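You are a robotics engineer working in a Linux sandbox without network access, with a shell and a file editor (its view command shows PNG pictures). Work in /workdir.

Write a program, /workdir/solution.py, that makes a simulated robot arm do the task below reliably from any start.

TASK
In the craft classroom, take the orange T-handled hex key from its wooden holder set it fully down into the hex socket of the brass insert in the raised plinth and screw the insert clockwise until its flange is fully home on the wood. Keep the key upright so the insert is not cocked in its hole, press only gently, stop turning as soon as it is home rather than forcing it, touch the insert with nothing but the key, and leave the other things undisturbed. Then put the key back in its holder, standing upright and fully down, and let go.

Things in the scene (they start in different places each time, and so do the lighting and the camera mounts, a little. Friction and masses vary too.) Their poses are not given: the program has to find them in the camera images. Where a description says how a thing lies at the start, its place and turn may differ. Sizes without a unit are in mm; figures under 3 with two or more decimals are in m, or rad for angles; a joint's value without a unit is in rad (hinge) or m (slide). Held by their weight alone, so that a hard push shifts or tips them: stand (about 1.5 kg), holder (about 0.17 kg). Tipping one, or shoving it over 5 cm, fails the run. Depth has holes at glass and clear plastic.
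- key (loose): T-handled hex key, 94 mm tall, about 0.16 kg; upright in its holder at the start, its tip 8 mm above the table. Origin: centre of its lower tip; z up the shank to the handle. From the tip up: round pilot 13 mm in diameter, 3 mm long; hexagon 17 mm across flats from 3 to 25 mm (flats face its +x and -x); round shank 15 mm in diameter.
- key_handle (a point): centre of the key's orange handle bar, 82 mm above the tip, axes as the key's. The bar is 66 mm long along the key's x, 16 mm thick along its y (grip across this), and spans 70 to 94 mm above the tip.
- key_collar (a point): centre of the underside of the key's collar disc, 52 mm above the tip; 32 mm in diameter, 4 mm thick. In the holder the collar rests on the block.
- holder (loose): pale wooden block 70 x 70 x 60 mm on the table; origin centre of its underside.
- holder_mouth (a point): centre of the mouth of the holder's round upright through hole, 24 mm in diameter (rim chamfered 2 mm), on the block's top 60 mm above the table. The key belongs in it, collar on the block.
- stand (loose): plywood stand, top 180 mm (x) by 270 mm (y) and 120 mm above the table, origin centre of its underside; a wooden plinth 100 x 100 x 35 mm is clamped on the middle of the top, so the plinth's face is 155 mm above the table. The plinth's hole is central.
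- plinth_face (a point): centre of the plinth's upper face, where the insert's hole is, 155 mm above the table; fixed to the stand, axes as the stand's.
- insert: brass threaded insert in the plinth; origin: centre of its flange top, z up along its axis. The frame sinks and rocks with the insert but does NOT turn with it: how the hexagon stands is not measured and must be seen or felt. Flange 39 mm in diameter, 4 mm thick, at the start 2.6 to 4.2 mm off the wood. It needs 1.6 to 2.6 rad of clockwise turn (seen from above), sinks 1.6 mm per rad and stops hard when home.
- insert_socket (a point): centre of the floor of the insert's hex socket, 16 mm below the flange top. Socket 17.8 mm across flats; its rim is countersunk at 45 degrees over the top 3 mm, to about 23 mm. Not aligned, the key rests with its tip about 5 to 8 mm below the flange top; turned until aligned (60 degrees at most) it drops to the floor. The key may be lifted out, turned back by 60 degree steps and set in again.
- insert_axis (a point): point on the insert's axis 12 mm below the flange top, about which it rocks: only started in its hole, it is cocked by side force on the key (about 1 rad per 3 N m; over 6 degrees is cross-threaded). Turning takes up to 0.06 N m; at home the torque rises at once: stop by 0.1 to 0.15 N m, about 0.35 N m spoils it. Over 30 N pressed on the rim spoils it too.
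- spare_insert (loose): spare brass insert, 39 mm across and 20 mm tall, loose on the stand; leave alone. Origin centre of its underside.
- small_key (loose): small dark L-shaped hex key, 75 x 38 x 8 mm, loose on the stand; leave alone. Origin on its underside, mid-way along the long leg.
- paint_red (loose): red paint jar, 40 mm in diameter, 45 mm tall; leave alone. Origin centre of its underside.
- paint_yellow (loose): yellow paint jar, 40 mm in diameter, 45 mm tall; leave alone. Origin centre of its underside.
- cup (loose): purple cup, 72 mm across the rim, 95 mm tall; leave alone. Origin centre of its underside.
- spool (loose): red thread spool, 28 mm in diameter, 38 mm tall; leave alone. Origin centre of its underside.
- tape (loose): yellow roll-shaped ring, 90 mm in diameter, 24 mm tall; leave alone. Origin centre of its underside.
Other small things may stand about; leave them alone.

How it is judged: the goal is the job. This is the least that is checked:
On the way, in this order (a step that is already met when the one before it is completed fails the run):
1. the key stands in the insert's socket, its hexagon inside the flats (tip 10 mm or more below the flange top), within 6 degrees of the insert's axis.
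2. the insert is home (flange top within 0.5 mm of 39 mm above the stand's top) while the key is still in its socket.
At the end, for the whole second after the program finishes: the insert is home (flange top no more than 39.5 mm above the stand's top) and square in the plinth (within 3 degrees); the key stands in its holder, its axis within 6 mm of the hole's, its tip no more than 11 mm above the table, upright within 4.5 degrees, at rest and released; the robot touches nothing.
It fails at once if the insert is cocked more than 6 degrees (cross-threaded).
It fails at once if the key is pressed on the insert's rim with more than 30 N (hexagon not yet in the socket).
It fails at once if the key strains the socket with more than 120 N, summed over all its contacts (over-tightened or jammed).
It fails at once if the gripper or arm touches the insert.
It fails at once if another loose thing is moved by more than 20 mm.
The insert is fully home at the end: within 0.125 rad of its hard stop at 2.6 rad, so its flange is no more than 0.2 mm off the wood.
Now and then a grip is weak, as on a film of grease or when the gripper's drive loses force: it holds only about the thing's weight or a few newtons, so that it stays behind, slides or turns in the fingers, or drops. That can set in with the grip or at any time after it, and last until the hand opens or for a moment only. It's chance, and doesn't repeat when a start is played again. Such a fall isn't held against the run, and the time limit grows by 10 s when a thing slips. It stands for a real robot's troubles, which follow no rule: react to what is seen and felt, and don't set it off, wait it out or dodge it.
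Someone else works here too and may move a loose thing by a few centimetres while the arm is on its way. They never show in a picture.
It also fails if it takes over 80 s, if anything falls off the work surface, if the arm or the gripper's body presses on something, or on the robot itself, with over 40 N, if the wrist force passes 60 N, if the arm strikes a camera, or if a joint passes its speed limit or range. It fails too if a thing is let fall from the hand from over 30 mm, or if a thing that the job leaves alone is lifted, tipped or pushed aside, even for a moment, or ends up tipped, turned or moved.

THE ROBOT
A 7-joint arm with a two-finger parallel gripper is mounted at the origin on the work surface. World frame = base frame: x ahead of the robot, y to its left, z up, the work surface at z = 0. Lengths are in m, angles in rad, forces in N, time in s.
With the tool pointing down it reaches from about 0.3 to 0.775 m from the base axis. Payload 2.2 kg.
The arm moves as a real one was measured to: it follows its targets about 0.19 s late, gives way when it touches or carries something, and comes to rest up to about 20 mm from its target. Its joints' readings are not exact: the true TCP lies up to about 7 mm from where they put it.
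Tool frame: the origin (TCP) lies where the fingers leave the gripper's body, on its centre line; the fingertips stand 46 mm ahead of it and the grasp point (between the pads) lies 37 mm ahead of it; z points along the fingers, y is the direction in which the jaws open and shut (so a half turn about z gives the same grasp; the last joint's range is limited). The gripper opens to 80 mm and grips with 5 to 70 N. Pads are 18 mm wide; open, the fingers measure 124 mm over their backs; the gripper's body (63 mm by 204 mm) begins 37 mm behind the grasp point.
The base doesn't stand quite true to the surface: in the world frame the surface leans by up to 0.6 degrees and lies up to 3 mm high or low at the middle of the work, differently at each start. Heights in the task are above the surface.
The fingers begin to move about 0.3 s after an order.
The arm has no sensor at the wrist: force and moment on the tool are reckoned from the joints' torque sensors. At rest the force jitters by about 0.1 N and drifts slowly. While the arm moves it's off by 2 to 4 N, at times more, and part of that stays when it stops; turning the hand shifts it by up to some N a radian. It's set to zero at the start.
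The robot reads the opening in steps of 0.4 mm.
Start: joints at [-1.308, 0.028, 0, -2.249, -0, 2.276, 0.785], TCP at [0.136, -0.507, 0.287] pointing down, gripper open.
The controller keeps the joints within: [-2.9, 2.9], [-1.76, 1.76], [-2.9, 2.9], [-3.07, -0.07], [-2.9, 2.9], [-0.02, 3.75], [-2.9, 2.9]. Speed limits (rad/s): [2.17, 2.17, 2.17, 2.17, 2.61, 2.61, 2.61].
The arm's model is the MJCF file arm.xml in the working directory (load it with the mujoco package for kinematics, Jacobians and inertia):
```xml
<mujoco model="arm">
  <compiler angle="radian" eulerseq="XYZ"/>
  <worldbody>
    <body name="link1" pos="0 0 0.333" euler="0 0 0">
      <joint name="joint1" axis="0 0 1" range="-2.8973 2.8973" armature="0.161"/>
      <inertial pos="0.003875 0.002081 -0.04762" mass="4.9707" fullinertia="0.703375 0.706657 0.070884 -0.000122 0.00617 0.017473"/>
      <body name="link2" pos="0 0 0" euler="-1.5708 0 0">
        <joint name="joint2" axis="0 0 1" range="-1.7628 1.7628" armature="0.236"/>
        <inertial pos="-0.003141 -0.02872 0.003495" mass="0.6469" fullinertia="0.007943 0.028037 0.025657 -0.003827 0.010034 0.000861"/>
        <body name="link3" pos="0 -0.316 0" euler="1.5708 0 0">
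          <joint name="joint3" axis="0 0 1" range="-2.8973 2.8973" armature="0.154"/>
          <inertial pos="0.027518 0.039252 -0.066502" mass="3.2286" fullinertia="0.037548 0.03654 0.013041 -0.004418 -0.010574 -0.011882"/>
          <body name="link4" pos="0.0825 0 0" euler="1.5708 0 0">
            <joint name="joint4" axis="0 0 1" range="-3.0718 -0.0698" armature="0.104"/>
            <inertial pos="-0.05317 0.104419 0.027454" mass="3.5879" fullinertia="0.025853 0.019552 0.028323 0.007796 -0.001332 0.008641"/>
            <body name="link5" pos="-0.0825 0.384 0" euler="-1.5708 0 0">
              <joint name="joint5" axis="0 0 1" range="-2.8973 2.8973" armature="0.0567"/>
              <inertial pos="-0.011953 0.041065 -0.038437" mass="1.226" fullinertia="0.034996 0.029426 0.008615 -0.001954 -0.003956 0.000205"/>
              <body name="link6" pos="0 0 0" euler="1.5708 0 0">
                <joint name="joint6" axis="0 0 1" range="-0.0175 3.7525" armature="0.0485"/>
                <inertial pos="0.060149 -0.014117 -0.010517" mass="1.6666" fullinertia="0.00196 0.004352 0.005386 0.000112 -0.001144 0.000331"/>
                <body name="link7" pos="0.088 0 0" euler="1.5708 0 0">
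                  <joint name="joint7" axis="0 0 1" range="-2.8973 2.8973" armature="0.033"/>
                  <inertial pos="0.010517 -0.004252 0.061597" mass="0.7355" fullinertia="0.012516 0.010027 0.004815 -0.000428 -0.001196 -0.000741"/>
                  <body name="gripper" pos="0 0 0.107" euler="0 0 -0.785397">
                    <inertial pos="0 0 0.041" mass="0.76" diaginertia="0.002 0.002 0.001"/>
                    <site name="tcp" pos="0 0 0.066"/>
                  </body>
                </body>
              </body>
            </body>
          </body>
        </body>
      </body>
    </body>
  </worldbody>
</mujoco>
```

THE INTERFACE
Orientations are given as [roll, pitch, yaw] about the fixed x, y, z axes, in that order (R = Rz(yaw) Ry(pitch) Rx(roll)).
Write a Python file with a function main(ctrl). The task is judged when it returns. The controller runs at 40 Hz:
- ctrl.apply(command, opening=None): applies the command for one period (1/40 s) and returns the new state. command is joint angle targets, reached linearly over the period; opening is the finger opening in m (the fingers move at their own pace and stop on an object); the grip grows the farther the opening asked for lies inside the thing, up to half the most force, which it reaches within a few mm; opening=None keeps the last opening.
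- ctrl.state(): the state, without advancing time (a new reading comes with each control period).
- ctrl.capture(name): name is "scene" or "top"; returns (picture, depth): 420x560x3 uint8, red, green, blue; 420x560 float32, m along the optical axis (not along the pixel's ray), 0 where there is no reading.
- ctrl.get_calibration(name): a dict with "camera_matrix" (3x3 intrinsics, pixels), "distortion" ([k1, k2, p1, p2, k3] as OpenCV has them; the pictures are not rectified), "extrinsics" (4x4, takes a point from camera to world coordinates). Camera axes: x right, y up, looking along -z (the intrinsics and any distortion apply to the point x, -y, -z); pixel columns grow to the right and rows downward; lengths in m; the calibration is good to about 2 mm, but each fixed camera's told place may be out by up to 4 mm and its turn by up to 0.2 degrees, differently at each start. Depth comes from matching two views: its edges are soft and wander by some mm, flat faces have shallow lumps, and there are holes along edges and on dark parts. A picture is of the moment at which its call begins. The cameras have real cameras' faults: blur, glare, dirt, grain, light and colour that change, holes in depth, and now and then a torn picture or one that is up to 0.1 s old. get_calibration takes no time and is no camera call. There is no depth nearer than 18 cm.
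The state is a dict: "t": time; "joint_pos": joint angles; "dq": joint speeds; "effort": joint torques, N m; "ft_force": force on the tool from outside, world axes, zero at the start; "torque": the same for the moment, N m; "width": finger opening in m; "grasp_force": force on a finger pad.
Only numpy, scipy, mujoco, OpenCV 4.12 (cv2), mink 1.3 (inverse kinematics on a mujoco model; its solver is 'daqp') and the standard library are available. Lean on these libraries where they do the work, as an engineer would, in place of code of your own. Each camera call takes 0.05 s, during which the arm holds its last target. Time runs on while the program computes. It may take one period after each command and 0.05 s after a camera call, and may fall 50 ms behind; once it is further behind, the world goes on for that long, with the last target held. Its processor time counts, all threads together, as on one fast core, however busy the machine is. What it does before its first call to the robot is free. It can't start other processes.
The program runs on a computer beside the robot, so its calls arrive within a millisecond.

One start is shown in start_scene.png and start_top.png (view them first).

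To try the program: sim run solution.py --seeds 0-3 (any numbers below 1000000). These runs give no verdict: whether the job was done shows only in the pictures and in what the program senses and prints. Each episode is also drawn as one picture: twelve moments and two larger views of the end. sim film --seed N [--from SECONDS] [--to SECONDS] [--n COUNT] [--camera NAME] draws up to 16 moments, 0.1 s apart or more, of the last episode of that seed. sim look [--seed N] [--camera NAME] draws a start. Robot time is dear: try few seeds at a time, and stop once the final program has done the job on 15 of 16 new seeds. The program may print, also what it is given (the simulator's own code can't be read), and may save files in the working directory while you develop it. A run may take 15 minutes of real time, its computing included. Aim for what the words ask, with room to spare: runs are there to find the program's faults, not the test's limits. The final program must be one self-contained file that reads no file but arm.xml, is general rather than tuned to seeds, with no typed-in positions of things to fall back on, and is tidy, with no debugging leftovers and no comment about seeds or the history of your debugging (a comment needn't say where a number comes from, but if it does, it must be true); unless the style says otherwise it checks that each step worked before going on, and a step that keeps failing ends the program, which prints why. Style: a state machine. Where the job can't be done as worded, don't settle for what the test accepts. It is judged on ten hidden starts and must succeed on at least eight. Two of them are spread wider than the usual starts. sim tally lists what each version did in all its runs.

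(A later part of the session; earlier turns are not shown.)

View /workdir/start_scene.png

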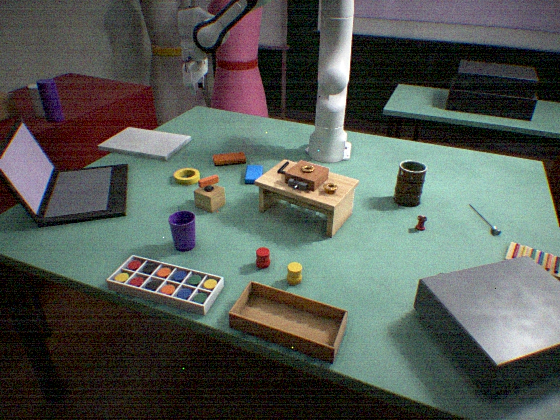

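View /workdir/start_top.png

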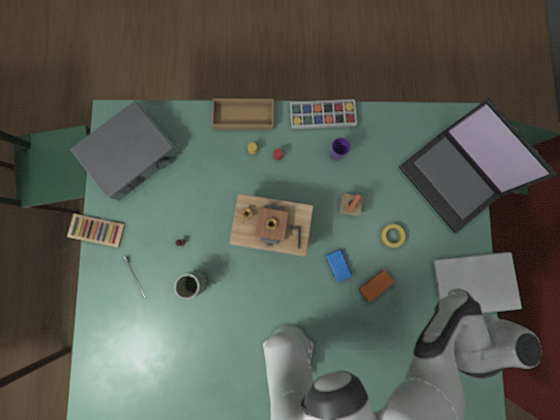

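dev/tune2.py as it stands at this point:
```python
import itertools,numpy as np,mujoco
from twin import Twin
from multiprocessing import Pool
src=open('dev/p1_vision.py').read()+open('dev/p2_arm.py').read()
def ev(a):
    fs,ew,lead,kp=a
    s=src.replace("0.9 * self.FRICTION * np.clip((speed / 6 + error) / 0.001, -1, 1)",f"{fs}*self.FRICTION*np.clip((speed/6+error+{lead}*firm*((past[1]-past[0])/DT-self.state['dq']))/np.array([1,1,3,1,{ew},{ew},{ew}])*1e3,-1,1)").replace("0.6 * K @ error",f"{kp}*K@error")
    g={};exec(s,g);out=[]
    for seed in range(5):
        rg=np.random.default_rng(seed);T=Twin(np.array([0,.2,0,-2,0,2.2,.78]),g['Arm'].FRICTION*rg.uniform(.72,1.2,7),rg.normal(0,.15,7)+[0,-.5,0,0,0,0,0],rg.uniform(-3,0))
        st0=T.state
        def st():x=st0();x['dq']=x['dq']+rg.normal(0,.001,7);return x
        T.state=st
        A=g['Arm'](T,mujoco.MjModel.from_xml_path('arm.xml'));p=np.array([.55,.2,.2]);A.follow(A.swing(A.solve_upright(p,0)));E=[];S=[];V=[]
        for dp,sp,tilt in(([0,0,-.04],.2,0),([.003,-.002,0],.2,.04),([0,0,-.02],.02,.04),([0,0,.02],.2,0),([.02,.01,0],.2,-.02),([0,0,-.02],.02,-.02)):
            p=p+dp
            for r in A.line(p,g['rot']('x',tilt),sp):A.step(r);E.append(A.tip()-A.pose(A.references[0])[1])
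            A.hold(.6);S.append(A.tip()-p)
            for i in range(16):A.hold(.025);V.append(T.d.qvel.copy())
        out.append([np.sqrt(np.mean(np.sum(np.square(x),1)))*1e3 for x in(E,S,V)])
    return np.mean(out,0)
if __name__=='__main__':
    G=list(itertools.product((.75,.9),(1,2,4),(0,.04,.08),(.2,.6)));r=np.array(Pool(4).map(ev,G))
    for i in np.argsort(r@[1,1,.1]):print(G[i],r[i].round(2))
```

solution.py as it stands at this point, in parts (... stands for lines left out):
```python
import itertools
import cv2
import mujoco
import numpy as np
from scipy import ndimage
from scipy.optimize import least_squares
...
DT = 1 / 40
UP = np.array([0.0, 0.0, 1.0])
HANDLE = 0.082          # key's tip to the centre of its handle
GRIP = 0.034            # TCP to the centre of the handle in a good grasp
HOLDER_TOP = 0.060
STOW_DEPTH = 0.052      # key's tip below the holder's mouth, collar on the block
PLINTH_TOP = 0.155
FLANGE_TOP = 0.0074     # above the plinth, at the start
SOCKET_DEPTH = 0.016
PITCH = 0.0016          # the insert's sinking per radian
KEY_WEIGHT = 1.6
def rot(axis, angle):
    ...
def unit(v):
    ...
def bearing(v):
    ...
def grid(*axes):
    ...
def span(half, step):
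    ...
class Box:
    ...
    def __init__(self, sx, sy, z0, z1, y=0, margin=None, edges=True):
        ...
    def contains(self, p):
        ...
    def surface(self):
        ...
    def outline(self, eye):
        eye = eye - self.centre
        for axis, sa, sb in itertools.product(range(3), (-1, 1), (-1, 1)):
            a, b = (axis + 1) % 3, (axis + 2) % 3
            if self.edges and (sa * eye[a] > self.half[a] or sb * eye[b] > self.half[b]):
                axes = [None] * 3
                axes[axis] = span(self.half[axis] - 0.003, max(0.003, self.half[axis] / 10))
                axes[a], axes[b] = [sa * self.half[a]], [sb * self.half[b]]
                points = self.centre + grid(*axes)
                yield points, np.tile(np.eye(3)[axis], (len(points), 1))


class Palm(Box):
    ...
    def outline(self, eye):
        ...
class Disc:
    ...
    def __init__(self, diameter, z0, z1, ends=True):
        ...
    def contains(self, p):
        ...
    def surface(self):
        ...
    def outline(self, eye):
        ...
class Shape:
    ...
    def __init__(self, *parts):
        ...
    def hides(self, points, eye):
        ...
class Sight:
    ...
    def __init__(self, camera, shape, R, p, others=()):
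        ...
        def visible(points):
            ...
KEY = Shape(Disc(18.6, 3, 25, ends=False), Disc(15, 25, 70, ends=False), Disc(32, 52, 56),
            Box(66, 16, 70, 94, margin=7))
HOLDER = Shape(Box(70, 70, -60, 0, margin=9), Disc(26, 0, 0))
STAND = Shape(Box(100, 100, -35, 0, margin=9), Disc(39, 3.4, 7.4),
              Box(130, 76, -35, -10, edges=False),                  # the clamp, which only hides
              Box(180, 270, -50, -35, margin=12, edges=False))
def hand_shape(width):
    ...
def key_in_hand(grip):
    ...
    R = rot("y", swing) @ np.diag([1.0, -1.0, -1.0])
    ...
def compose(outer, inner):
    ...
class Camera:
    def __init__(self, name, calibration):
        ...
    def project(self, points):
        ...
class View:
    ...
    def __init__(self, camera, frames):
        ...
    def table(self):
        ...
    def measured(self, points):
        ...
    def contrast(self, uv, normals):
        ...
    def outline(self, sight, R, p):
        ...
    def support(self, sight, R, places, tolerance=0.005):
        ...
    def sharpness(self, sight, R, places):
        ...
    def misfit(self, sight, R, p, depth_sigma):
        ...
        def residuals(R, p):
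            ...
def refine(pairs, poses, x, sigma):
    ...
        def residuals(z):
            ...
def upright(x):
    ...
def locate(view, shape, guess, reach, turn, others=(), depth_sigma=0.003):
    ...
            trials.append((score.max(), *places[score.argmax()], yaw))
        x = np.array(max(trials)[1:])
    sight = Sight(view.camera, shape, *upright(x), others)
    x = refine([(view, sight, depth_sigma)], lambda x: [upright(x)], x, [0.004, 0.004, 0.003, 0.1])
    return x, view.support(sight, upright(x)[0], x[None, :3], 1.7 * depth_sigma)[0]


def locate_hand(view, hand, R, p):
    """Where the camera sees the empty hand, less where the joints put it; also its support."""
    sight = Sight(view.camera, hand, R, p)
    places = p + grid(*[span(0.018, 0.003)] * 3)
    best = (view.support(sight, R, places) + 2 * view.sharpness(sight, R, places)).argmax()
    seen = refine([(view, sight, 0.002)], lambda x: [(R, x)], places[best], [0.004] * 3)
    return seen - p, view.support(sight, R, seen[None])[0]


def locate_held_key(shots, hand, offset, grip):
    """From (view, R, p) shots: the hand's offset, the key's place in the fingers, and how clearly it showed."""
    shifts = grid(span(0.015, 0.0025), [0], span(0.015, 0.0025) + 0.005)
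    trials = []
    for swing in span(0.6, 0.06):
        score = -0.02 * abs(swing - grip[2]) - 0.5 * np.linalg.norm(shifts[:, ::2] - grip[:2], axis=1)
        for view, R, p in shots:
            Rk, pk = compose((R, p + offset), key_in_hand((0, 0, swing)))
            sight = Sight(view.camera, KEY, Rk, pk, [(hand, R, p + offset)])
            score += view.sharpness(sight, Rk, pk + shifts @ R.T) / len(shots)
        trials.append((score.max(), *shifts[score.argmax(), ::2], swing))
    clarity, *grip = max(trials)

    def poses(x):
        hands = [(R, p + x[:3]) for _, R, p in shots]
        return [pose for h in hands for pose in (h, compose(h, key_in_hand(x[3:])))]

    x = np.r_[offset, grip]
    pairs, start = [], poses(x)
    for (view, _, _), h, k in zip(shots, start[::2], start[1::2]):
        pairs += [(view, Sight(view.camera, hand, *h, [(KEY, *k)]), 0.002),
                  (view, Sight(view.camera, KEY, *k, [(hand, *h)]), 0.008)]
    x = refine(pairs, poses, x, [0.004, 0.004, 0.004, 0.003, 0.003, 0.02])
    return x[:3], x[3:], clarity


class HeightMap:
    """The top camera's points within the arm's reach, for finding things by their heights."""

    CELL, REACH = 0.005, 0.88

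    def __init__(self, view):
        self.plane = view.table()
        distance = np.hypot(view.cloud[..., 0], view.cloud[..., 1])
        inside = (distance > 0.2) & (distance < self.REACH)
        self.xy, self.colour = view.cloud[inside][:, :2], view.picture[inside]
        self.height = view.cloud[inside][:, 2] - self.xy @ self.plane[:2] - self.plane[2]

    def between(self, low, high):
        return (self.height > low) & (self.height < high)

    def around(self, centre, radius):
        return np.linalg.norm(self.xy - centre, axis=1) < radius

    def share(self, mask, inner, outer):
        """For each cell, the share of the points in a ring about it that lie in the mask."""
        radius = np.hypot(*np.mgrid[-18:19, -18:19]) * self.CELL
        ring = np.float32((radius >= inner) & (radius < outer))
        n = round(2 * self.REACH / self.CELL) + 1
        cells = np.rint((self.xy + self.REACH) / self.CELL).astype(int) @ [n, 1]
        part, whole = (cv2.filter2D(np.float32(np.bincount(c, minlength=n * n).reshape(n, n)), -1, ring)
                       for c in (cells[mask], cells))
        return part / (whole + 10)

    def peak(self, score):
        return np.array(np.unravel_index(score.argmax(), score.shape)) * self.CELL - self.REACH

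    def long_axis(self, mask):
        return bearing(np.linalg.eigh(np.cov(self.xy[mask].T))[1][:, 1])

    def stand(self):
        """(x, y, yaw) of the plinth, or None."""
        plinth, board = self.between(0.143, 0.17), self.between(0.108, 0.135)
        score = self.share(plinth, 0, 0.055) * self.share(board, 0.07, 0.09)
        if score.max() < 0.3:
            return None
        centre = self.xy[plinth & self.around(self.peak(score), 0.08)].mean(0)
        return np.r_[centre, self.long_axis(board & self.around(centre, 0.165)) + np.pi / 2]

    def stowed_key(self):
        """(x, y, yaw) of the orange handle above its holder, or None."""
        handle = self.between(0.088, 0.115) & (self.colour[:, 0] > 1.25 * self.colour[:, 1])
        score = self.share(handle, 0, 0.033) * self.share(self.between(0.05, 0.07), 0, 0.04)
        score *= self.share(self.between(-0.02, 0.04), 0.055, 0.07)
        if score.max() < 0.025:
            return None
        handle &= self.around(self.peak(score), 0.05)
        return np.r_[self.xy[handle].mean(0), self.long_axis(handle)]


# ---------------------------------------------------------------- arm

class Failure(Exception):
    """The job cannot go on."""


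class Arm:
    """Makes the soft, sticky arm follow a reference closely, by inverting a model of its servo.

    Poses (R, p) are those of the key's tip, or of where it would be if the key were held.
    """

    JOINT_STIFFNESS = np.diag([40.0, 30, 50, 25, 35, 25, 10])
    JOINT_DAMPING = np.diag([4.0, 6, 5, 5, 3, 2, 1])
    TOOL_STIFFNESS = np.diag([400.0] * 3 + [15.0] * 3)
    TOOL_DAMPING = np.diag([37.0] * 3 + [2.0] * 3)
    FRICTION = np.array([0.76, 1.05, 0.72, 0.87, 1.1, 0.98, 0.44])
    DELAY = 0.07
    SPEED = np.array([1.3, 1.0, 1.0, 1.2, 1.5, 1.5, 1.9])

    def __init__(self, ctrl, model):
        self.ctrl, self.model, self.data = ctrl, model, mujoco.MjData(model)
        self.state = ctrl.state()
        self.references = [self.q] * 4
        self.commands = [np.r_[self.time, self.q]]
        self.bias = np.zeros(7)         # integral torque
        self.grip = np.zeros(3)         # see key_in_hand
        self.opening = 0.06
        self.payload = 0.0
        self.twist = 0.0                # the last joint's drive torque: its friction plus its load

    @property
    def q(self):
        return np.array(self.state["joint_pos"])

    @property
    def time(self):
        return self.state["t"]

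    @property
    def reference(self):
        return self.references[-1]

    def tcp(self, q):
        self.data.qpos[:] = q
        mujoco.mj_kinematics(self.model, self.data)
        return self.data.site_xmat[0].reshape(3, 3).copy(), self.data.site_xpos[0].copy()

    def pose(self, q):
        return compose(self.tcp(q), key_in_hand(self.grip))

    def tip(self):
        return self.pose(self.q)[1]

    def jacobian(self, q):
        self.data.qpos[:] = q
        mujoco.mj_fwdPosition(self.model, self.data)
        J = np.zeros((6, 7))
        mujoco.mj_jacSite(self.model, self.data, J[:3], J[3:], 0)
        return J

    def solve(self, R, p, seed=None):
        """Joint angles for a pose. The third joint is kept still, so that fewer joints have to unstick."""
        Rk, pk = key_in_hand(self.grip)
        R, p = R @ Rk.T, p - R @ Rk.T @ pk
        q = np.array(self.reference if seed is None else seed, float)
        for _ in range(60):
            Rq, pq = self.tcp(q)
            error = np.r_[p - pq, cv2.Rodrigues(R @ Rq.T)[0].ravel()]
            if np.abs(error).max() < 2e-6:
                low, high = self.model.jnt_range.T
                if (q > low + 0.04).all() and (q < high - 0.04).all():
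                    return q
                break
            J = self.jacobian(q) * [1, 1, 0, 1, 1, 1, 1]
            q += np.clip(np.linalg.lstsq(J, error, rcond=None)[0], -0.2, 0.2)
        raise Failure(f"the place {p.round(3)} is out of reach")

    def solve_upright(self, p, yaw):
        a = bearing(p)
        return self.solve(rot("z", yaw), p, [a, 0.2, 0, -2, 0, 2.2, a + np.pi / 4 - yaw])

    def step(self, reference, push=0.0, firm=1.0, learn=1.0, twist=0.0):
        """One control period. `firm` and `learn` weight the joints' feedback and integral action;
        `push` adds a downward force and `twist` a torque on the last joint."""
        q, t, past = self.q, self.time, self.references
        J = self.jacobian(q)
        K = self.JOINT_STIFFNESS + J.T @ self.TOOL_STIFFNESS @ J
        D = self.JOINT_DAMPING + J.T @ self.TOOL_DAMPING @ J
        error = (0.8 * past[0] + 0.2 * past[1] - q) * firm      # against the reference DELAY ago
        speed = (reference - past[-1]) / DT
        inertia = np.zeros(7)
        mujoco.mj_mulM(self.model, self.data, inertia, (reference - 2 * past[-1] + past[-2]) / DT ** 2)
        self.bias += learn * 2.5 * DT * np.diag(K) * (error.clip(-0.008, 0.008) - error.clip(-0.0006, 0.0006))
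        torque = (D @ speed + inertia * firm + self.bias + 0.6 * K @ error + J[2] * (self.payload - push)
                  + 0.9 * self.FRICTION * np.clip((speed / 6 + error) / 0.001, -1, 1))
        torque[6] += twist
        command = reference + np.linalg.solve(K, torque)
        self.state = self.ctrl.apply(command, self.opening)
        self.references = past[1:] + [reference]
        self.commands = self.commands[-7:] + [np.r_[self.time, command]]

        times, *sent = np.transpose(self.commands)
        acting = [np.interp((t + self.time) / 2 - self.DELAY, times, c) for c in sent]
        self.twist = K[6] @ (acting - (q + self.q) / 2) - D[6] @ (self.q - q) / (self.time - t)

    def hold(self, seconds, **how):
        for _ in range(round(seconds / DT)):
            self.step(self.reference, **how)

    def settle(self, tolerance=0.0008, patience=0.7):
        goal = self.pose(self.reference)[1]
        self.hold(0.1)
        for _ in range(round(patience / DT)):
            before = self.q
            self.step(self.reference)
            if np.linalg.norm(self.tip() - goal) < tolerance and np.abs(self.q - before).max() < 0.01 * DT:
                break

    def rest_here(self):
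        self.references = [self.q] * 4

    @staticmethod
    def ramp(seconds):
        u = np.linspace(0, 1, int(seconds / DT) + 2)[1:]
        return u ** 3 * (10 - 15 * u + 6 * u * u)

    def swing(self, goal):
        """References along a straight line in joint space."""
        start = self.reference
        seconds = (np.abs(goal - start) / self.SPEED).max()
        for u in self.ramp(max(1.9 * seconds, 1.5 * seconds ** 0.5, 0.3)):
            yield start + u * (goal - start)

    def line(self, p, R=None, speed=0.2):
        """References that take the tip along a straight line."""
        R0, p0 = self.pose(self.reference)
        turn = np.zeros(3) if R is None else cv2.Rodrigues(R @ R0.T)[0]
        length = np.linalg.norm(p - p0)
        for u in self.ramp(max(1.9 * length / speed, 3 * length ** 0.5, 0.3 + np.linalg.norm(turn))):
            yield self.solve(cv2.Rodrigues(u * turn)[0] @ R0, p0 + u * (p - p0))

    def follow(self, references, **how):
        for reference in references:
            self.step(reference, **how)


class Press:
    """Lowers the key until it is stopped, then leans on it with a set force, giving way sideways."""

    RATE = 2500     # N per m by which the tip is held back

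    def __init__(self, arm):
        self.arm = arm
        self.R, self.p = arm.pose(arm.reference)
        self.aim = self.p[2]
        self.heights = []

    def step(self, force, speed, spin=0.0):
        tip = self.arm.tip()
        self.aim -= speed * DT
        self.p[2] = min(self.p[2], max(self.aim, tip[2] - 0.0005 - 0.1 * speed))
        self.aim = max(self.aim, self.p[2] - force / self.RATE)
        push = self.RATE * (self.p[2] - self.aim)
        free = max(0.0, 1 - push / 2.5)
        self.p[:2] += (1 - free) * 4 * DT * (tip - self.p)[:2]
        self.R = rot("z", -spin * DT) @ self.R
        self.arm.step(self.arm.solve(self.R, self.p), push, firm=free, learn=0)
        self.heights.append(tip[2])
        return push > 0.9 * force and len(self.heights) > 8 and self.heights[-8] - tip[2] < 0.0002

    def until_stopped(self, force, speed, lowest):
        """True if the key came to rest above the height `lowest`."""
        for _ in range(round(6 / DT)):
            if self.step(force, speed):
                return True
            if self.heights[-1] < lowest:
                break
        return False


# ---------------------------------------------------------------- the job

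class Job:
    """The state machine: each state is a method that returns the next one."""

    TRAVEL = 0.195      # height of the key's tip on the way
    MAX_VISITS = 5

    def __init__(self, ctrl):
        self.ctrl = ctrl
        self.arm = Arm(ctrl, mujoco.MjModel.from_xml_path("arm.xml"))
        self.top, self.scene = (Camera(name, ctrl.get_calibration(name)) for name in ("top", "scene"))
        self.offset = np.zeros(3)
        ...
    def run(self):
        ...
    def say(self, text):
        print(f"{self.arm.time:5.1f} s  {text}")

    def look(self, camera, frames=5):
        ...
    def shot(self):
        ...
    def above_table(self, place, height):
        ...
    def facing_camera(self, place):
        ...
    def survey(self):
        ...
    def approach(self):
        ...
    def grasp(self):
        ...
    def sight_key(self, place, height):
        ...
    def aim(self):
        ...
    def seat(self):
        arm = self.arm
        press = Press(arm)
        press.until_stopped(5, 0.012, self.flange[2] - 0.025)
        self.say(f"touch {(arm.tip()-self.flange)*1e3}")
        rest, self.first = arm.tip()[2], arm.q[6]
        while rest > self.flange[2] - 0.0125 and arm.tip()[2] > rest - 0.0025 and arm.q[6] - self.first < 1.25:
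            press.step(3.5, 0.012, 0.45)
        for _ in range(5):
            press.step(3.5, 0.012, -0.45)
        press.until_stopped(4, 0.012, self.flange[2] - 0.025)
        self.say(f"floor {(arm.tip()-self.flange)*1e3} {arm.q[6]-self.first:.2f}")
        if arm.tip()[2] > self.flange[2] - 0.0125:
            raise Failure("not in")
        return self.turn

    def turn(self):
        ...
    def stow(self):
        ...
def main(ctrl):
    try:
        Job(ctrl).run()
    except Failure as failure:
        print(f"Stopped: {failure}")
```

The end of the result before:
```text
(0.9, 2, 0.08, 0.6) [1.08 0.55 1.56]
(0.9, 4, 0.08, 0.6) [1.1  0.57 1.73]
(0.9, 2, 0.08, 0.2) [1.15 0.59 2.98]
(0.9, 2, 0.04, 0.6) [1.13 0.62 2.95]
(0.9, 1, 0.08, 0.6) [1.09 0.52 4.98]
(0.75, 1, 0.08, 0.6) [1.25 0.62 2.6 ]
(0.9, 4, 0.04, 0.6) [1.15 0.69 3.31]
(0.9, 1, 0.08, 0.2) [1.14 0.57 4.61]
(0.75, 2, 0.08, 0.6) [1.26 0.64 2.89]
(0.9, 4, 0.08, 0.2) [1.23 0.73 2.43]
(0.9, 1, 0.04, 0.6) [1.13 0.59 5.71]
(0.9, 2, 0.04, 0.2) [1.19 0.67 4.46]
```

```bash
cd /workdir; cat > dev/ed.py <<'E'
def sub(fn,*pairs):
    s=open(fn).read()
    for a,b in zip(pairs[::2],pairs[1::2]):
        assert s.count(a)==1,(s.count(a),a)
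        s=s.replace(a,b)
    open(fn,'w').write(s)
E
cd dev; python - <<'E'
from ed import sub
sub('p2_arm.py','''        torque = (D @ speed + inertia * firm + self.bias + 0.6 * K @ error + J[2] * (self.payload - push)
                  + 0.9 * self.FRICTION * np.clip((speed / 6 + error) / 0.001, -1, 1))
        torque[6] += twist
''','''        lagging = firm * ((past[1] - past[0]) / DT - self.state["dq"])
        heading = np.clip((speed / 6 + error + 0.08 * lagging) / self.FRICTION_BAND, -1, 1)
        torque = (D @ speed + firm * inertia + self.bias + 0.6 * K @ error + 0.9 * self.FRICTION * heading
                  + J[2] * (self.payload - push))
''','''    DELAY = 0.07
''','''    FRICTION_BAND = np.array([1, 1, 3, 1, 2, 2, 2]) * 1e-3
    DELAY = 0.07
''',', learn=1.0, twist=0.0):',', learn=1.0):',' and `twist` a torque on the last joint.','.',
'''        self.heights.append(tip[2])
        return push > 0.9 * force and len(self.heights) > 8 and self.heights[-8] - tip[2] < 0.0002
''','''        self.heights = self.heights + [tip[2]] if push > 0.9 * force else []
        return len(self.heights) >= 10 and self.heights[-8] - tip[2] < 0.0002
''','if self.heights[-1] < lowest:','if self.arm.tip()[2] < lowest:',
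'''spin=0.0):
''','''spin=0.0):
        """One control period, turning clockwise at `spin`; True if the key is at rest under the full force."""
''')
sub('p1_vision.py','''            if self.edges and (sa * eye[a] > self.half[a] or sb * eye[b] > self.half[b]):
''','''            narrow, wide = sorted(2 * self.half[[b, a]] * (eye[[a, b]] * (sa, sb) - self.half[[a, b]])
                                  / np.linalg.norm(eye))        # apparent widths of the two faces that meet here
            if self.edges and wide > 0 and not 0 < narrow < 0.011:
''','''    x = refine(pairs, poses, x, [0.004, 0.004, 0.004, 0.003, 0.003, 0.02])
''','''    x = refine(pairs, poses, x, [0.004, 0.004, 0.004, 0.003, 0.003, 0.03])
    if abs(x[5]) < 0.055:       # too small to tell from none
        x[3], x[5] = x[3] + x[5] * HANDLE / 2, 0
        x = refine(pairs, poses, x, [0.004, 0.004, 0.004, 0.003, 0.003, 0])
''')
E
cat > p3_job.py <<'E'


# ---------------------------------------------------------------- the job

class KeyLost(Exception):
    """The key has left the fingers."""


class Job:
    """The state machine: each state is a method that returns the next one.

    Things are placed as the scene camera sees them. `offset` is where that camera sees the hand, less
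    where the joints put it; it is measured anew beside each target, which cancels the errors of both.
    """

    TRAVEL = 0.195          # height of the key's tip on the way
    MAX_VISITS = 5
    SHUT, OPEN = 0.008, 0.06
    SURE_TURN = 1.4         # the insert cannot be home before this much turn
    FAST, SLOW = 0.7, 0.15  # turning speeds before and after that
    HOME_RISE = 0.04        # torque above the running torque that marks the stop

    def __init__(self, ctrl):
        self.ctrl = ctrl
        self.arm = Arm(ctrl, mujoco.MjModel.from_xml_path("arm.xml"))
        self.top, self.scene = (Camera(name, ctrl.get_calibration(name)) for name in ("top", "scene"))
        self.table = self.stand = self.holder = self.key_yaw = None
        self.flange = None          # centre of the insert's top, as the joints would put it
        self.offset = np.zeros(3)
        self.turned = 0.0           # turn given to the seated key
        self.rubbed = 0.0           # turn on the rim, which may have dragged the insert along
        self.running = []           # drive torques while the insert was turning
        self.home = False

    def run(self):
        state, visits = self.survey, {}
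        while state:
            name = state.__name__
            visits[name] = visits.get(name, 0) + 1
            if visits[name] > self.MAX_VISITS:
                raise Failure(f"the step '{name}' was tried {self.MAX_VISITS} times without getting the job done")
            self.say(name)
            try:
                state = state()
            except KeyLost:
                state = self.retry("the key is not in the fingers", self.stand_back)

    # ---- helpers

    def say(self, text):
        print(f"{self.arm.time:5.1f} s  {text}")

    def retry(self, reason, state):
        self.say(f"  {reason}")
        return state

    def look(self, camera, frames=5):
        return View(camera, [self.ctrl.capture(camera.name) for _ in range(frames)])

    def shot(self):
        """A view from the scene camera, and the TCP's pose in it."""
        before = self.arm.q
        view = self.look(self.scene)
        return view, *self.arm.tcp((before + self.ctrl.state()["joint_pos"]) / 2)

    def above_table(self, place, height):
        return np.r_[place[:2], self.table @ [*place[:2], 1] + height]

    def facing_camera(self, place):
        return bearing(self.scene.origin - place[:3])

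    def check_key(self):
        if self.arm.payload and self.arm.state["width"] < 0.012:
            raise KeyLost

    def move(self, references, **how):
        for reference in references:
            self.arm.step(reference, **how)
        self.check_key()

    def hover(self, place, height, yaw):
        self.move(self.arm.swing(self.arm.solve_upright(self.above_table(place, height) - self.offset, yaw)))

    def to_height(self, height, speed=0.3):
        tip = self.arm.pose(self.arm.reference)[1]
        self.move(self.arm.line(self.above_table(tip, height - self.offset[2]), speed=speed))

    def reach_down(self, tip):
        """Lower the open hand; False, and back up, if it meets something."""
        arm = self.arm
        start, force = arm.tip(), arm.state["ft_force"][2]
        for reference in arm.line(tip, speed=0.08):
            arm.step(reference)
            if arm.state["ft_force"][2] - force > 8:
                arm.rest_here()
                arm.follow(arm.line(start))
                return False
        return True

    def close(self, width=0.016):
        """Close the fingers; True if they stop on something of this width."""
        arm = self.arm
        arm.opening, arm.payload = self.SHUT, KEY_WEIGHT
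        arm.hold(0.7, learn=0)
        return abs(arm.state["width"] - width) < 0.002

    def open(self, opening=OPEN):
        arm = self.arm
        arm.opening, arm.payload = opening, 0.0
        for _ in range(round(2 / DT)):
            arm.step(arm.reference, learn=0)
            if arm.state["width"] > opening - 0.004:
                return
        raise Failure("the fingers do not open")

    def sight_key(self, place, height):
        """Show the camera the held key from two sides; returns the last view and what stands in it."""
        arm, shots = self.arm, []
        for turn in (0, np.pi / 2):
            self.hover(place, height, self.facing_camera(place) + turn)
            arm.settle(0.002)
            shots.append(self.shot())
        self.check_key()
        hand = hand_shape(arm.state["width"])
        offset, support = locate_hand(*shots[0], hand)
        offset, grip, clarity = locate_held_key(shots, hand, offset, arm.grip)
        self.say(f"off {offset*1e3} grip {grip*1e3} {support:.2f} {clarity:.2f}")  #D
        if support < 0.4 or clarity < 0.25:
            return None, None
        self.offset, arm.grip = offset, grip
        view, R, p = shots[-1]
        return view, [(hand, R, p + offset), (KEY, *compose((R, p + offset), key_in_hand(grip)))]

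    def grip_is_off(self):
        return (np.abs(self.arm.grip) > (0.005, 0.006, 0.07)).any() or self.arm.state["width"] > 0.017

    def twirl(self, angle):
        """Turn the key counter-clockwise on the spot."""
        self.arm.rest_here()
        R, p = self.arm.pose(self.arm.q)
        self.move(self.arm.line(p, rot("z", angle) @ R), learn=0)

    # ---- states

    def survey(self):
        """Find the stand and the key from above."""
        heights = HeightMap(self.look(self.top))
        self.table = self.look(self.scene, 3).table()
        stand, key = heights.stand(), heights.stowed_key()
        if stand is None or key is None:
            return self.retry(f"the {'stand' if stand is None else 'key'} is not to be seen", self.survey)
        self.stand = np.r_[self.above_table(stand, PLINTH_TOP), stand[2]]
        self.holder, self.key_yaw = np.r_[self.above_table(key, HOLDER_TOP), 0], key[2]
        return self.approach

    def approach(self):
        self.hover(self.holder, 0.17, self.facing_camera(self.holder))
        self.to_height(0.065)
        return self.grasp

    def grasp(self):
        """See hand, holder and key in one view, then take the key by its handle."""
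        arm = self.arm
        arm.settle(0.002)
        view, R, p = self.shot()
        hand = hand_shape(arm.state["width"])
        offset, hand_support = locate_hand(view, R, p, hand)
        others = [(hand, R, p + offset)]
        holder, holder_support = locate(view, HOLDER, self.holder, 0.07, 0.8, others)
        stowed = holder[:3] - STOW_DEPTH * UP
        key, key_support = locate(view, KEY, np.r_[stowed, self.key_yaw], 0, 0.55,
                                  others + [(HOLDER, *upright(holder))], 0.006)
        self.say(f"off {offset*1e3} holder {holder*1e3} moved {(holder-self.holder)[:3]*1e3} key {(key-np.r_[stowed,self.key_yaw])*1e3} {hand_support:.2f} {holder_support:.2f} {key_support:.2f}")  #D
        if min(hand_support, holder_support, key_support) < 0.45:
            return self.retry("the key is not where it was", self.stand_back)
        self.offset, self.holder = offset, holder
        yaw = bearing(R[:, 0])
        yaw += (key[3] - yaw + np.pi / 2) % np.pi - np.pi / 2
        tip = np.r_[(key[:2] + stowed[:2]) / 2, stowed[2]] - offset
        self.move(arm.swing(arm.solve_upright(tip + 0.04 * UP, yaw)))
        arm.opening = 0.036
        if not self.reach_down(tip):
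            return self.retry("the fingers met something", self.stand_back)
        arm.settle()
        if not self.close():
            return self.retry("the fingers did not close on the handle", self.stand_back)
        return self.lift

    def lift(self):
        self.to_height(self.TRAVEL, 0.25)
        return self.aim

    def aim(self):
        """Bring the key's tip over the socket, with the last joint wound back for the whole turn."""
        arm = self.arm
        view, others = self.sight_key(self.stand, self.TRAVEL - 0.005)
        if view is None:
            return self.retry("the key in the hand does not show clearly", self.aim)
        stand, support = locate(view, STAND, self.stand, 0.065, 0.36, others)
        self.say(f"stand {stand*1e3} moved {(stand-self.stand)*1e3} {support:.2f}")  #D
        if support < 0.6:
            return self.retry("the stand does not show clearly", self.aim)
        self.stand = stand
        self.flange = stand[:3] + (FLANGE_TOP - PITCH * self.turned) * UP - self.offset
        self.move(arm.swing(arm.solve_upright(self.flange + 0.008 * UP, bearing(stand) + np.pi / 4 + 1.7)))
        arm.settle()
        return self.seat

    def seat(self):
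        """Set the key on the rim and turn it until it drops, then work it down to the socket's floor."""
        arm, press = self.arm, Press(self.arm)
        floor = self.flange[2] - SOCKET_DEPTH
        press.until_stopped(5, 0.012, floor - 0.004)
        self.say(f"touch {(arm.tip()-self.flange)*1e3}")  #D
        dropped, start = max(arm.tip()[2] - 0.0025, floor + 0.004), arm.q[6]
        while arm.tip()[2] > dropped and arm.q[6] < min(start + 1.25, 2.6):
            press.step(3.5, 0.012, 0.45)
        self.rubbed += arm.q[6] - start
        for spin in np.repeat([-0.4, 0.4], [10, 4]):
            press.step(3.5, 0.012, spin)
        press.until_stopped(4, 0.012, floor - 0.004)
        self.say(f"floor {(arm.tip()-self.flange)*1e3} {arm.q[6]-start:.2f}")  #D
        self.check_key()
        arm.rest_here()
        arm.hold(0.05, learn=0)
        grip = locate_held_key([self.shot()], hand_shape(arm.state["width"]), self.offset, arm.grip)[1]
        self.say(f"grip {grip*1e3}")  #D
        if abs(grip[1] - arm.grip[1]) > 0.004 or abs(grip[2] - arm.grip[2]) > 0.12:
            self.say("  the key has slipped in the fingers")
            arm.grip = grip
        miss = arm.tip() - self.flange
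        if miss[2] > 0.0045 - SOCKET_DEPTH or np.hypot(*miss[:2]) > 0.008:
            return self.retry("the key did not go down into the socket", self.withdraw)
        return self.regrip if self.grip_is_off() else self.screw

    def regrip(self):
        """Take a fresh, centred hold of the key while it stands in the socket."""
        arm = self.arm
        R, tip = arm.pose(arm.q)
        arm.rest_here()
        self.open(0.04)
        arm.grip = np.zeros(3)
        self.move(arm.line(tip, rot("z", bearing(R[:, 0]))))
        arm.settle()
        if not self.close():
            return self.retry("the fingers did not close on the handle", self.stand_back)
        return self.withdraw if self.home else self.screw

    def screw(self):
        """Turn clockwise until the torque rises, and twice at the same angle."""
        arm = self.arm
        start, turned, stop = arm.q[6], self.turned, None
        arm.rest_here()
        press, spin, steady = Press(arm), 0.0, 0
        while arm.reference[6] < 2.75:
            wanted = self.FAST if self.turned + self.rubbed < self.SURE_TURN and stop is None else self.SLOW
            steady = steady + 1 if abs(spin - wanted) < 1e-6 else 0
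            spin += np.clip(wanted - spin, -2 * DT, 2 * DT)
            press.step(2.5, 0.004, spin)
            self.turned = max(self.turned, turned + arm.q[6] - start)
            self.check_key()
            if arm.state["width"] > 0.0175:
                self.twirl(0.2)
                return self.retry("the key is turning in the fingers", self.regrip)
            if steady < 10:
                continue
            if len(self.running) < 8 or arm.twist < np.median(self.running[-60:]) + self.HOME_RISE:
                if arm.q[6] > start + 0.25:     # past the hexagon's play
                    self.running.append(arm.twist)
                continue
            self.home = stop is not None and abs(arm.q[6] - stop) < 0.04
            stop = arm.q[6]
            self.say(f"stop {self.turned:.3f} run {np.median(self.running[-60:]):.3f} {(arm.tip()-self.flange)*1e3}")  #D
            self.twirl(0.12)
            if self.home:
                if self.turned + self.rubbed < self.SURE_TURN:
                    raise Failure("the insert binds before it can be home")
                self.say(f"  home after {self.turned:.2f} rad")
                return self.withdraw
            press, spin, steady = Press(arm), 0.0, 0
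        self.twirl(0.12)
        return self.retry("the wrist is at the end of its range", self.withdraw)

    def withdraw(self):
        self.arm.rest_here()
        self.to_height(self.TRAVEL, 0.08)
        return self.carry_back if self.home else self.aim

    def carry_back(self):
        self.hover(self.holder, self.TRAVEL, self.facing_camera(self.holder))
        return self.stow

    def stow(self):
        """Lower the key into the holder until its collar rests on the block."""
        arm = self.arm
        view, others = self.sight_key(self.holder, 0.09)
        if view is None:
            return self.retry("the key in the hand does not show clearly", self.stow)
        holder, support = locate(view, HOLDER, self.holder, 0.07, 0.8, others)
        self.say(f"holder moved {(holder-self.holder)*1e3} {support:.2f}")  #D
        if support < 0.5:
            return self.retry("the holder does not show clearly", self.stow)
        self.holder = holder
        mouth = holder[:3] - self.offset
        self.move(arm.line(mouth + 0.008 * UP))
        arm.settle()
        Press(arm).until_stopped(3, 0.025, mouth[2] - STOW_DEPTH - 0.005)
        self.say(f"stowed {(arm.tip()-mouth)*1e3}")  #D
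        arm.rest_here()
        if arm.tip()[2] > mouth[2] - STOW_DEPTH + 0.02:
            self.to_height(0.09, 0.08)
            return self.retry("the key did not go down into the holder", self.stow)
        return self.release

    def release(self):
        """Let go, and see that the key stands fully down in its holder."""
        arm = self.arm
        self.open()
        self.to_height(0.11)
        arm.settle(0.002)
        view, R, _ = self.shot()
        holder, _ = locate(view, HOLDER, self.holder, 0.021, 0.2)
        stowed = holder[:3] - STOW_DEPTH * UP
        key, support = locate(view, KEY, np.r_[stowed, bearing(R[:, 0])], 0, 0,
                              [(HOLDER, *upright(holder))], 0.006)
        self.say(f"end {(holder-self.holder)*1e3} {(key[:3]-stowed)*1e3} {support:.2f}")  #D
        if support < 0.6 or np.abs(key[:3] - stowed).max() > 0.005:
            return self.retry("the key does not stand right in its holder", self.stand_back)
        self.say("done: the insert is home and the key is back in its holder")
        return None

    def stand_back(self):
        """Open the hand and take the arm out of the top camera's way."""
        arm = self.arm
        self.open()
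        arm.grip = np.zeros(3)
        self.to_height(self.TRAVEL + 0.02)
        side = np.copysign(1.25, arm.q[0])
        self.hover(0.5 * np.array([np.cos(side), np.sin(side)]), self.TRAVEL + 0.02, side + np.pi / 4 - arm.q[6])
        return self.survey


def main(ctrl):
    try:
        Job(ctrl).run()
    except Failure as failure:
        print(f"Stopped: {failure}")
E
python - <<'E'
from ed import sub
sub('p1_vision.py','def locate_hand(view, hand, R, p):','def locate_hand(view, R, p, hand):')
E
cat > go.sh <<'E'
cd /workdir; cat dev/p1_vision.py dev/p2_arm.py dev/p3_job.py > dev/full.py; grep -v '#D$' dev/full.py > solution.py; cat dev/full.py dev/wrap.py $2 > dev/run.py
sim run dev/run.py --seeds $1 > dev/last.txt; cat dev/last.txt >> dev/all.txt
awk '/^seed [0-9]+:/{s=$2+0} /^ +tag /{system("mv data/r_"$2".pkl data/s"s".pkl")}' dev/last.txt
grep -vE ' s  (survey|approach|grasp|lift|aim|seat|screw|withdraw|carry_back|stow|release)$|printed:| tag ' dev/last.txt | sed 's/(forces smoothed.*limit)//'
E
bash go.sh 2-7
```

```text
seed 2: ran (43.51 s, 1.63 s of it while the program computed)
  peaks : {'wrist_N': 6.24, 'joint_speed': 0.72}
      3.1 s  off [-3.7  7.8 -3.3] holder [ 431.1 -109.    56.3 -472. ] moved [-4.5  3.3  1.2] key [ -3.3  -1.7  -3.9 141.3] 0.74 0.87 0.85
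     11.6 s  off [-4.4  5.9 -5.1] grip [ 2.6 -0.4  0. ] 0.76 0.71
     11.6 s  stand [ 615.7  246.2  154.8 2898.7] moved [  0.1   2.5   0.2 -19.9] 0.90
     15.9 s  touch [ 0.3 -0.1 -8. ]
     18.3 s  floor [  0.2   0.1 -17.8] 0.57
     18.3 s  grip [2.8 0.3 0. ]
     28.0 s  stop 2.112 run 0.593 [ -0.7  -0.4 -20.6]
     29.3 s  stop 2.112 run 0.592 [ -0.3  -0.2 -20.6]
     29.8 s    home after 2.11 rad
     35.6 s  off [-4.3  7.7 -4.8] grip [2.4 1.1 0. ] 0.74 0.73
     35.6 s  holder moved [-0.3 -0.4 -1.3  2.4] 0.95
     39.9 s  stowed [  0.5  -0.5 -53.6]
     41.8 s  end [0.8 0.3 0.9 1.5] [-3.3 -2.5 -4.4] 0.92
     41.8 s  done: the insert is home and the key is back in its holder
seed 3: ran (43.25 s, 1.62 s of it while the program computed)
  peaks : {'wrist_N': 6.07, 'joint_speed': 0.72}
      3.9 s  off [-2.6  3.6  0.1] holder [ 593.   134.5   60.3 -459.7] moved [4.2 4.5 0.9] key [ -5.2  -2.1  -5.1 118.8] 0.74 0.85 0.96
     12.4 s  off [-0.   5.8 -1.5] grip [2.  0.9 0. ] 0.77 0.65
     12.4 s  stand [ 426.2 -137.2  151.9 3189.6] moved [  7.1   1.8  -0.4 -15.4] 0.87
     15.8 s  touch [-0.8  0.2 -7.5]
     18.1 s  floor [ -1.1  -0.8 -17.5] 0.54
     18.1 s  grip [ 4.  -1.3  0. ]
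     28.3 s  stop 2.213 run 0.596 [ -3.7   0.2 -20.5]
     29.6 s  stop 2.213 run 0.595 [ -3.1  -0.  -20.6]
     30.1 s    home after 2.21 rad
     35.5 s  off [-2.3  3.9  0.6] grip [2.2 2.1 0. ] 0.74 0.73
     35.5 s  holder moved [-0.6 -0.6 -1.1  8.8] 0.94
     39.7 s  stowed [  0.7  -0.4 -52.1]
     41.6 s  end [1.  0.2 1.4 0.9] [-2.1 -2.1 -3.6] 0.82
     41.6 s  done: the insert is home and the key is back in its holder
seed 4: ran (44.54 s, 1.67 s of it while the program computed)
  peaks : {'wrist_N': 6.7, 'joint_speed': 0.72}
      3.2 s  off [-2.8  6.2  1.9] holder [ 636.3 -216.    66.3 -146. ] moved [5.8 3.  0.8] key [-4.5 -3.7 -4.5 42.9] 0.74 0.65 0.88
     11.9 s  off [-4.5  0.8  1.2] grip [ 1.4 -1.1  0. ] 0.79 0.70
     11.9 s  stand [ 457.8  279.6  161.  2902.5] moved [ 1.6  2.3 -0.8 -2.5] 0.90
     15.8 s  touch [ 1.8  1.1 -5. ]
     17.6 s  floor [  1.9   1.3 -14.9] 0.30
     17.6 s  grip [ 1.1 -0.9  0. ]
     29.2 s  stop 2.595 run 0.591 [  0.9   1.1 -18.7]
     30.5 s  stop 2.595 run 0.590 [  1.4   1.3 -18.8]
     30.9 s    home after 2.60 rad
     36.6 s  off [-3.3  6.   0.8] grip [1.2 0.7 0. ] 0.74 0.68
     36.6 s  holder moved [-1.1 -1.1 -1.5  3.3] 0.72
     41.0 s  stowed [ -6.    2.2 -52.3]
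     42.9 s  end [-3.1  4.1  1.5 -5.8] [-4.1 -3.1 -3. ] 0.86
     42.9 s  done: the insert is home and the key is back in its holder
seed 5: ran (46.17 s, 1.62 s of it while the program computed)
  peaks : {'wrist_N': 5.63, 'joint_speed': 0.72}
      4.4 s  off [-4.9 -1.1  0.7] holder [ 441.4  306.4   63.9 -537.7] moved [ 0.4 -0.2  1.1] key [ -5.1  -0.2  -4.  -49.6] 0.74 0.82 0.92
     14.3 s  off [-0.3  4.4  0.2] grip [2.5 0.1 0. ] 0.78 0.69
     14.3 s  stand [ 589.8 -224.   153.6 3013.6] moved [  5.3  -3.6  -0.1 -18.6] 0.90
     17.3 s  touch [-0.1  0.1 -4.8]
     19.0 s  floor [  0.3   0.1 -14.9] 0.28
     19.0 s  grip [4.2 2.6 0. ]
     30.7 s  stop 2.641 run 0.590 [ -1.2  -1.1 -18.7]
     32.0 s  stop 2.641 run 0.589 [ -1.2  -1.2 -18.7]
     32.5 s    home after 2.64 rad
     38.2 s  off [-5.5 -0.3  0.1] grip [ 1.6 -0.9  0. ] 0.75 0.63
     38.2 s  holder moved [-0.4  0.1 -1.  -2.5] 0.95
     42.6 s  stowed [  0.8   0.2 -50.8]
     44.5 s  end [ 1.  -0.4  0.9  7.4] [-1.7  0.5 -2.3] 0.89
     44.5 s  done: the insert is home and the key is back in its holder
seed 6: ran (42.12 s, 1.47 s of it while the program computed)
  peaks : {'wrist_N': 6.62, 'joint_speed': 0.72}
      3.2 s  off [-0.5  4.  -2.1] holder [ 638.4 -185.1   61.9 -550.9] moved [ 2.6 -1.3  0.9] key [ -3.4  -2.8  -5.9 -95.9] 0.74 0.84 0.93
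     11.4 s  off [-3.3  1.7 -2.5] grip [1.3 0.9 0. ] 0.77 0.73
     11.4 s  stand [ 586.7  238.   157.4 3079.3] moved [  4.8  -0.2   0.5 -32. ] 0.90
     16.6 s  touch [  0.9   0.2 -15.4]
     17.0 s  floor [  0.9   0.1 -15.4] -0.09
     17.0 s  grip [0.2 1.9 0. ]
     27.1 s  stop 2.632 run 0.591 [  1.5   0.3 -19.3]
     28.4 s  stop 2.632 run 0.590 [  2.    0.5 -19.4]
     28.9 s    home after 2.63 rad
     34.3 s  off [-0.7  3.9 -3.3] grip [1.7 0.3 0. ] 0.73 0.69
     34.3 s  holder moved [-0.9 -0.2 -1.7 -3.2] 0.92
     38.6 s  stowed [ -1.4   0.5 -51.4]
     40.5 s  end [ 0.2  0.5  1.4 -1. ] [-2.  -0.8 -3. ] 0.93
     40.5 s  done: the insert is home and the key is back in its holder
seed 7: ran (44.42 s, 1.47 s of it while the program computed)
  peaks : {'wrist_N': 6.86, 'joint_speed': 0.72}
      4.2 s  off [-7.7  2.6 -0.7] holder [544.2 302.3  65.1 336.4] moved [3.2 5.3 0.2] key [-4.  -0.5 -3.2 56.5] 0.73 0.79 0.95
     12.6 s  off [-5.3  6.7 -0.3] grip [2.4 1.7 0. ] 0.81 0.61
     12.6 s  stand [ 542.  -255.4  156.1 2978.6] moved [-0.4  0.7  0.4  6.5] 0.90
     15.9 s  touch [-0.4 -1.3 -7.5]
     18.2 s  floor [ -0.3  -2.  -17.4] 0.51
     18.2 s  grip [ 1.9  0.4 87.5]
     29.2 s  stop 2.355 run 0.594 [ -1.9  -1.5 -20.8]
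     30.5 s  stop 2.356 run 0.593 [ -1.7  -1.6 -20.8]
     30.9 s    home after 2.36 rad
     36.7 s  off [-8.2  3.2 -1.4] grip [ 2.4 -0.8  0. ] 0.74 0.64
     36.7 s  holder moved [-1.6 -0.2 -1.2 -1.3] 0.92
     40.9 s  stowed [  0.7   0.1 -50.5]
     42.8 s  end [ 1.   0.1  1.  13.6] [-2.6 -0.6 -2.5] 0.96
     42.8 s  done: the insert is home and the key is back in its holder
seed 2 drawn, picture: /workdir/pics/film_22_2.png
seed 3 drawn, picture: /workdir/pics/film_22_3.png
seed 4 drawn, picture: /workdir/pics/film_22_4.png
seed 5 drawn, picture: /workdir/pics/film_22_5.png
seed 6 drawn, picture: /workdir/pics/film_22_6.png
seed 7 drawn, picture: /workdir/pics/film_22_7.png
6 run
```

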